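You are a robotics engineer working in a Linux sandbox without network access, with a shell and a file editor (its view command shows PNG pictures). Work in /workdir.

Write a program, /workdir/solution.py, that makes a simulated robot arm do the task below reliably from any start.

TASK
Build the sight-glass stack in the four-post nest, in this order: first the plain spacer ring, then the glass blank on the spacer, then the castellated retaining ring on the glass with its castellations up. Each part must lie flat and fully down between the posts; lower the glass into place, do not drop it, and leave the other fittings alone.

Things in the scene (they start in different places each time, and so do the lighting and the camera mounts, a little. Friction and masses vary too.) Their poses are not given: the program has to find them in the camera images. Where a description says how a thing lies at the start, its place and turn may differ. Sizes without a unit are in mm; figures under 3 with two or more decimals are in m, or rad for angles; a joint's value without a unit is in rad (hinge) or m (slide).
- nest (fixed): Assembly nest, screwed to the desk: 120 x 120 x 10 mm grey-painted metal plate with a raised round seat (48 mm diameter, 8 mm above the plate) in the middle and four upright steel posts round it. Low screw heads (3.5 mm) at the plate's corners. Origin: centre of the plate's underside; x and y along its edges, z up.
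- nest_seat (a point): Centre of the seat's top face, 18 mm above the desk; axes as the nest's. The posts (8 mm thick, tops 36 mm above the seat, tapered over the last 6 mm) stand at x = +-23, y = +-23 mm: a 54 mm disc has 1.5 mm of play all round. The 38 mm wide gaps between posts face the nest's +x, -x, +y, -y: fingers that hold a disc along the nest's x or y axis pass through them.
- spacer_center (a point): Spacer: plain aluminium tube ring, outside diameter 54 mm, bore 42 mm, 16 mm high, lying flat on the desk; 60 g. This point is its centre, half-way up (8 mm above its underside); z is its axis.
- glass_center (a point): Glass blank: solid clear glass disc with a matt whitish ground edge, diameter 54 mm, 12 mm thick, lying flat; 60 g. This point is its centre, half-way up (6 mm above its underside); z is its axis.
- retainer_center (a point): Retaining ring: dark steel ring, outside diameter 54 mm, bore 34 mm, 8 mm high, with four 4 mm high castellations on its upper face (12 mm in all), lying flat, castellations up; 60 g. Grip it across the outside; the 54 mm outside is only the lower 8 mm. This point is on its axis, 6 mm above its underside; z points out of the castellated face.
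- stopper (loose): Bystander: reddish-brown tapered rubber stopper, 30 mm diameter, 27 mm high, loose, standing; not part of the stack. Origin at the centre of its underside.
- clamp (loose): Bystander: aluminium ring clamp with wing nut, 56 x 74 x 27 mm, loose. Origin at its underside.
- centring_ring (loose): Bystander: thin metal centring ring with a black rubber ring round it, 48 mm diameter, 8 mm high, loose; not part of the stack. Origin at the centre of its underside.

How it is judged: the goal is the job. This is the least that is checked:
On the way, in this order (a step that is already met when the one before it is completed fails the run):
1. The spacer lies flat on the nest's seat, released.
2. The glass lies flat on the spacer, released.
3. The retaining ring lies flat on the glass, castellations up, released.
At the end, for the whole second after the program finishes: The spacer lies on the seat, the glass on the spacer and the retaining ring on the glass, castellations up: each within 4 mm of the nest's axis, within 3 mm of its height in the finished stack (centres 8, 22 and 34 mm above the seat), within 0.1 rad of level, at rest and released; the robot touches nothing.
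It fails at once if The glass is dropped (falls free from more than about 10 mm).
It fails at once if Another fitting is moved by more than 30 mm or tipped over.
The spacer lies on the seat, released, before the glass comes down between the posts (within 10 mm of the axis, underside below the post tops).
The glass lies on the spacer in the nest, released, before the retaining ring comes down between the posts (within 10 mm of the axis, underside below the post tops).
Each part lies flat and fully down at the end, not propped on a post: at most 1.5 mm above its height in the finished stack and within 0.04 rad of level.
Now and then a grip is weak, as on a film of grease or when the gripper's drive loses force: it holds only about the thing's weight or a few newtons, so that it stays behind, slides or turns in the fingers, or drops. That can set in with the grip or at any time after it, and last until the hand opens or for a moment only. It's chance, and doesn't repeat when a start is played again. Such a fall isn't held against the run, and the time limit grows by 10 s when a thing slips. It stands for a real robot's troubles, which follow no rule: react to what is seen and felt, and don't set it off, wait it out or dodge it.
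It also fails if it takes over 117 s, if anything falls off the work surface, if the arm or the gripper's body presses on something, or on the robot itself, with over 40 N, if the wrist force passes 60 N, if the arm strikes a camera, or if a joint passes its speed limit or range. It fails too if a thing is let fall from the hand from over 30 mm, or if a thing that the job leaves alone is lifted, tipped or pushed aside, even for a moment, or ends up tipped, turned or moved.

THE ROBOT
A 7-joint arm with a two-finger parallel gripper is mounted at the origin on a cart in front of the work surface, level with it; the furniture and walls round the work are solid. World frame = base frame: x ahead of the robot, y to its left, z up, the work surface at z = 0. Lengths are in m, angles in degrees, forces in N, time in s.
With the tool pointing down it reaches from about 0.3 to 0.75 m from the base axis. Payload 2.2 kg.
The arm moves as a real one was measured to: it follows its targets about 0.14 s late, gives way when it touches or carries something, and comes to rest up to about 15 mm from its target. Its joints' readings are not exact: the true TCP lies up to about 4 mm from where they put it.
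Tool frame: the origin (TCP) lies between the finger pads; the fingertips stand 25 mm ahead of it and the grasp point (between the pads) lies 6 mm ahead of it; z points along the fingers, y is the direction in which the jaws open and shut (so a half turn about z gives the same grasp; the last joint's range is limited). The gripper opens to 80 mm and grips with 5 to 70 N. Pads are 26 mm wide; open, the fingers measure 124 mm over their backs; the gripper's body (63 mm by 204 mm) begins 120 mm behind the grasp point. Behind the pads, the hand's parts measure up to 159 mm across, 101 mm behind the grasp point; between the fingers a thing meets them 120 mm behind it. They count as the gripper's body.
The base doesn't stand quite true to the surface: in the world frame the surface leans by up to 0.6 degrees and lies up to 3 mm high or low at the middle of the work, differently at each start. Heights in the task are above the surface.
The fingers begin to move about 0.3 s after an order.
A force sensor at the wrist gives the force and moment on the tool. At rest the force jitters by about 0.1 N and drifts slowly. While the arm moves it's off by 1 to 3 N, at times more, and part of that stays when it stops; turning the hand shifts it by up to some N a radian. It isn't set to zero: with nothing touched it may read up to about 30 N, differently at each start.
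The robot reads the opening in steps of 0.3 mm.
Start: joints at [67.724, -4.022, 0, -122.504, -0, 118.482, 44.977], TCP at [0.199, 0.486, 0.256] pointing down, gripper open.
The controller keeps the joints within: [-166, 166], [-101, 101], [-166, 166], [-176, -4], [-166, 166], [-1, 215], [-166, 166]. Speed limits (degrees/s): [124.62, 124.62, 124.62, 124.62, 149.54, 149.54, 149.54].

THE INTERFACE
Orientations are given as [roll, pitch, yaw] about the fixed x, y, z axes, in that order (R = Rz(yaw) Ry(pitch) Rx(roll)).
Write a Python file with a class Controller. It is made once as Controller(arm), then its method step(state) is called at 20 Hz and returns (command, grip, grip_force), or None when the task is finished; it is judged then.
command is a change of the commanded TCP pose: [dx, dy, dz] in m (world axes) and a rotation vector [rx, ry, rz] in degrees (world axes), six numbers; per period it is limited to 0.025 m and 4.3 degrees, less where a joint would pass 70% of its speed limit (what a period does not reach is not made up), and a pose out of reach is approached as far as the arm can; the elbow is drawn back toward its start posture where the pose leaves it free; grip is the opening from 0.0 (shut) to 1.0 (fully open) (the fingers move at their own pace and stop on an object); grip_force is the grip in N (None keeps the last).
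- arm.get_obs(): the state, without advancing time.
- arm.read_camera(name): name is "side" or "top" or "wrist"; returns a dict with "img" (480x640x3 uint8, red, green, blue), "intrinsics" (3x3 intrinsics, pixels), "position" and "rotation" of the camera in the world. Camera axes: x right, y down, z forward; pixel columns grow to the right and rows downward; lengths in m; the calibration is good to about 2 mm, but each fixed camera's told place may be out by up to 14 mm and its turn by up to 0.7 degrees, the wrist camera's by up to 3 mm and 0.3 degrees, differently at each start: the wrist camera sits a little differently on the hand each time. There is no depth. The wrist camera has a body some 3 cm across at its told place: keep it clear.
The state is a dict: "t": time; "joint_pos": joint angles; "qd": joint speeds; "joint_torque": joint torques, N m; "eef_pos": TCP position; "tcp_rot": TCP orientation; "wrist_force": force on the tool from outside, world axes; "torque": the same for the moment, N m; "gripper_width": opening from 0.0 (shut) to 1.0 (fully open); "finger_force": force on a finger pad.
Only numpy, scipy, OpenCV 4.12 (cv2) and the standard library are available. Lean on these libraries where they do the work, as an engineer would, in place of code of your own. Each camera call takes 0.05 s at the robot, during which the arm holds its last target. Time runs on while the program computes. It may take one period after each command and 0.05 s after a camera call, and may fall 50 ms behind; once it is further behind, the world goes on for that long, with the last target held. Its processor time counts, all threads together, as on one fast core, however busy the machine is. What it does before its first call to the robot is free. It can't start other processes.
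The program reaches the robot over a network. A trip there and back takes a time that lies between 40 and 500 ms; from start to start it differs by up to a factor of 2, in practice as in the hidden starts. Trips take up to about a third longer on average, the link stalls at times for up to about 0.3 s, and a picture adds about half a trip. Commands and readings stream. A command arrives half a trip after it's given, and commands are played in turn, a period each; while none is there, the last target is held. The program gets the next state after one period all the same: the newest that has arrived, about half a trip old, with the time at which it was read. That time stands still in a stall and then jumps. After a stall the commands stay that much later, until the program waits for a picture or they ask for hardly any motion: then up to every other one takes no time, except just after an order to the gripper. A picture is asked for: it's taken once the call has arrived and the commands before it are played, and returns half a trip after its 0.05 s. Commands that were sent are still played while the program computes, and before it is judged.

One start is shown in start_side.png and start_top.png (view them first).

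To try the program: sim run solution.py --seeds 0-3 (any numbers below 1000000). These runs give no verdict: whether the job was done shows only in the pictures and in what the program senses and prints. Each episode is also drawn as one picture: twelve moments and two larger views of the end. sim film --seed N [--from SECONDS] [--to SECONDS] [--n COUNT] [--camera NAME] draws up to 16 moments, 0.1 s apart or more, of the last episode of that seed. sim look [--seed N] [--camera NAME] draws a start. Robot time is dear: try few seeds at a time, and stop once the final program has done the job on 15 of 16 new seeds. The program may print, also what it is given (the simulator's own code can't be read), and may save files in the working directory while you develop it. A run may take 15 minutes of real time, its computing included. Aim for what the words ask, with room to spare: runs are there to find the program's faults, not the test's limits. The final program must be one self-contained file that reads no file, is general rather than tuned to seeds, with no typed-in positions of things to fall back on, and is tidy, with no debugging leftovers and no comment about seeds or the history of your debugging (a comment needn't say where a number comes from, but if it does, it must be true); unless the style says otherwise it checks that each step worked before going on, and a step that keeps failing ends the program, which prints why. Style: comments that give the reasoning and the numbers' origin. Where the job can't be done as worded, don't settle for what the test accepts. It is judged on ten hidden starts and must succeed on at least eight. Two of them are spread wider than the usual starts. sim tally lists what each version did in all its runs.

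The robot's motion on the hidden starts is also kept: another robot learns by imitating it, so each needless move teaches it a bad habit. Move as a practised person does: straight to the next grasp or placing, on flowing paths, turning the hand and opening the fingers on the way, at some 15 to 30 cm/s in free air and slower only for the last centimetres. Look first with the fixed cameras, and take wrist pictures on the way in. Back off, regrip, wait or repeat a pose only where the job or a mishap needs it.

```bash
cd /workdir; ls -la; sim --help; python3 -c "import sys;print(sys.version)"; nproc
```

View /workdir/start_side.png

View /workdir/start_top.png

```text
total 952
drwxr-xr-x  3 agent agent   4096 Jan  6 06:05 .
drwxr-xr-x 23 root  root    4096 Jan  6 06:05 ..
drwxr-xr-x  2 agent agent   4096 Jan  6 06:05 pics
-rw-r--r--  1 agent agent 489911 Jan  1  1970 start_side.png
-rw-r--r--  1 agent agent 469516 Jan  1  1970 start_top.png
usage: sim [-h] {run,look,film,tally} ...

positional arguments:
  {run,look,film,tally}

options:
  -h, --help            show this help message and exit
3.13.15 (main, Aug  5 2026, 12:25:43) [GCC 15.3.0]
4
```

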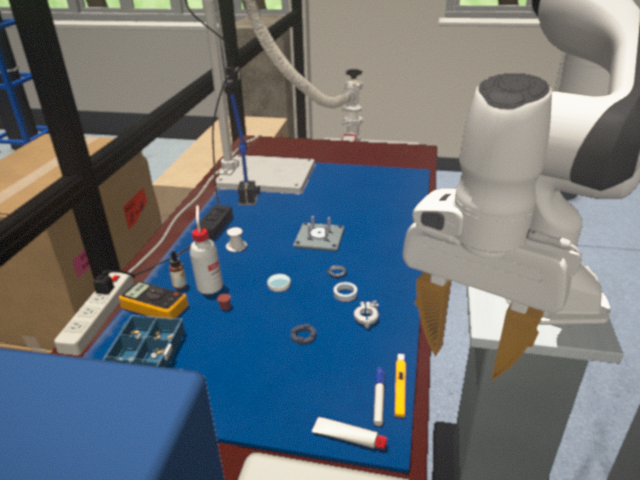

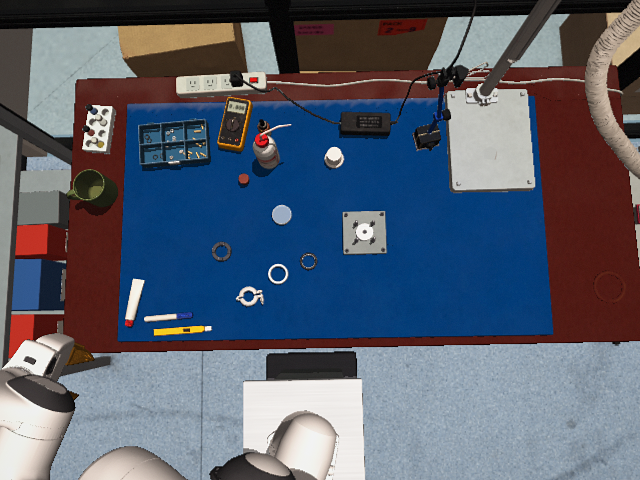

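```bash
cd /workdir; for c in run look film tally; do sim $c --help; done; ls pics; for s in 1 2 3 4 5 6; do sim look --seed $s --camera top; done; sim look --seed 1 --camera wrist; ls pics
```

```text
usage: sim run [-h] [--seeds SEEDS] [--film] program

positional arguments:
  program

options:
  -h, --help     show this help message and exit
  --seeds SEEDS
  --film
usage: sim look [-h] [--seed SEED] [--camera CAMERA]

options:
  -h, --help       show this help message and exit
  --seed SEED
  --camera CAMERA
usage: sim film [-h] [--seed SEED] [--from START] [--to STOP] [--n N]
                [--camera CAMERA]

options:
  -h, --help       show this help message and exit
  --seed SEED
  --from START
  --to STOP
  --n N
  --camera CAMERA
usage: sim tally [-h] [program]

positional arguments:
  program

options:
  -h, --help  show this help message and exit
picture: /workdir/pics/look_1.png
picture: /workdir/pics/look_2.png
picture: /workdir/pics/look_3.png
picture: /workdir/pics/look_4.png
picture: /workdir/pics/look_5.png
picture: /workdir/pics/look_6.png
picture: /workdir/pics/look_7.png
look_1.png
look_2.png
look_3.png
look_4.png
look_5.png
look_6.png
look_7.png
```

```bash
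cd /workdir; python3 -c "
import cv2,numpy as np
ims=[cv2.imread(f'pics/look_{i}.png') for i in range(1,8)]
print([i.shape for i in ims])
cv2.imwrite('m.png',np.vstack([np.hstack(ims[0:3]),np.hstack(ims[3:6])]))"
```

View /workdir/m.png

View /workdir/pics/look_7.png

```text
[(480, 640, 3), (480, 640, 3), (480, 640, 3), (480, 640, 3), (480, 640, 3), (480, 640, 3), (480, 640, 3)]
```

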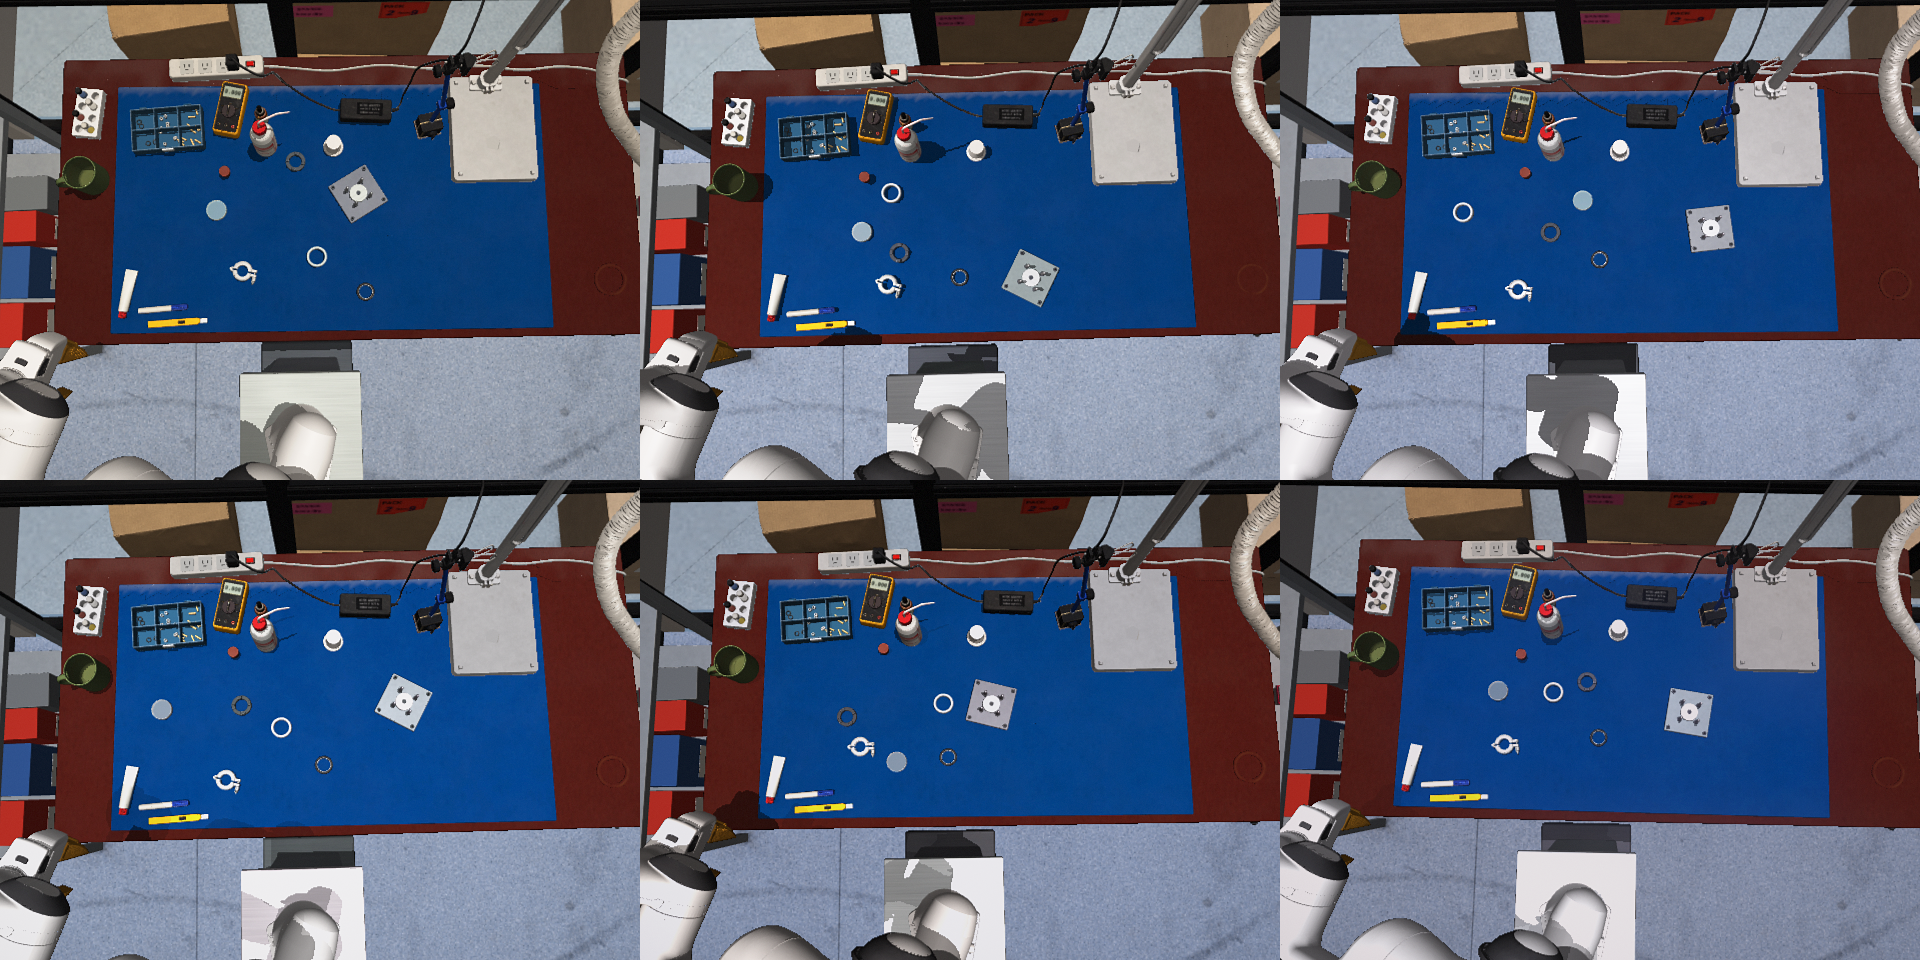

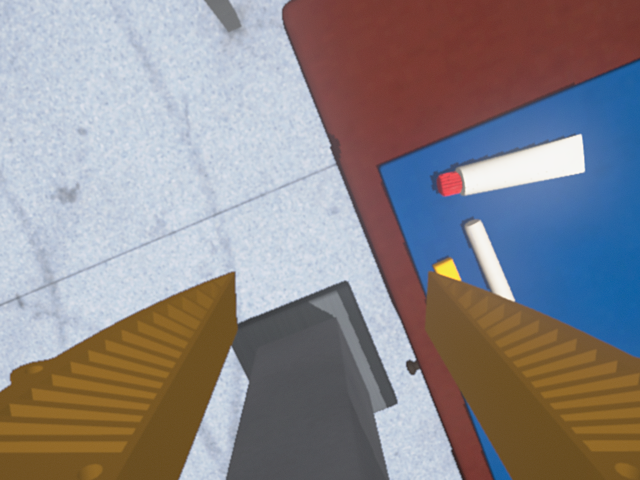

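```bash
cd /workdir; mkdir -p d; cat > probe0.py <<'E'
import numpy as np, pickle, time
class Controller:
    def __init__(s,arm):
        s.arm=arm; s.n=0
    def step(s,st):
        np.set_printoptions(precision=4,suppress=True)
        print(st)
        out={}
        for c in ('top','side','wrist'):
            d=s.arm.read_camera(c); out[c]=d
            print(c,{k:v for k,v in d.items() if k!='img'}, s.arm.get_obs()['t'])
        out['st']=st
        pickle.dump(out,open('/workdir/d/start_%d.pkl'%(time.time()*1000),'wb'))
        return None
E
sim run probe0.py --seeds 1; ls d
```

```text
seed 1: ran (2.53 s)
  peaks (forces smoothed over 0.04 s; joint_speed as a share of its limit): {'wrist_N': 0.02, 'joint_speed': 0.0}
  printed:
    {'t': 0.0, 'joint_pos': array([  67.7236,   -3.9715,   -0.0489, -122.4683,    0.    ,  118.4826,
             44.9771]), 'qd': array([-0.0784, -0.0071,  0.1017,  0.0833,  0.0485,  0.0554,  0.0527]), 'joint_torque': array([ -0.1141, -27.7762,  -0.1339,  22.6984,   0.5567,   2.4095,
            -0.0325]), 'eef_pos': array([0.1995, 0.4858, 0.2559]), 'tcp_rot': array([-179.9966,    0.0142,   67.6749]), 'wrist_force': array([  2.8847, -17.6933,  -8.1161]), 'torque': array([-0.1947,  0.0657, -0.2221]), 'finger_force': 0.0, 'gripper_width': 1.0012173913043478}
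    top {'intrinsics': array([[512.678 ,   0.    , 323.649 ],
           [  0.    , 512.678 , 237.6901],
           [  0.    ,   0.    ,   1.    ]]), 'position': array([ 0.3625, -0.05  ,  1.3787]), 'rotation': array([-174.4643,    0.012 ,  -91.0848])} 0.2917
    side {'intrinsics': array([[534.5214,   0.    , 316.058 ],
           [  0.    , 534.5214, 243.7319],
           [  0.    ,   0.    ,   1.    ]]), 'position': array([0.3111, 1.0679, 0.7974]), 'rotation': array([-123.1999,   -0.2783, -170.2333])} 0.675
    wrist {'intrinsics': array([[461.6544,   0.    , 313.2087],
           [  0.    , 461.6544, 242.847 ],
           [  0.    ,   0.    ,   1.    ]]), 'position': array([0.2156, 0.5506, 0.4164]), 'rotation': array([166.9483,   0.024 , -22.3156])} 1.0583
1 run
start_1799215653593.pkl
```

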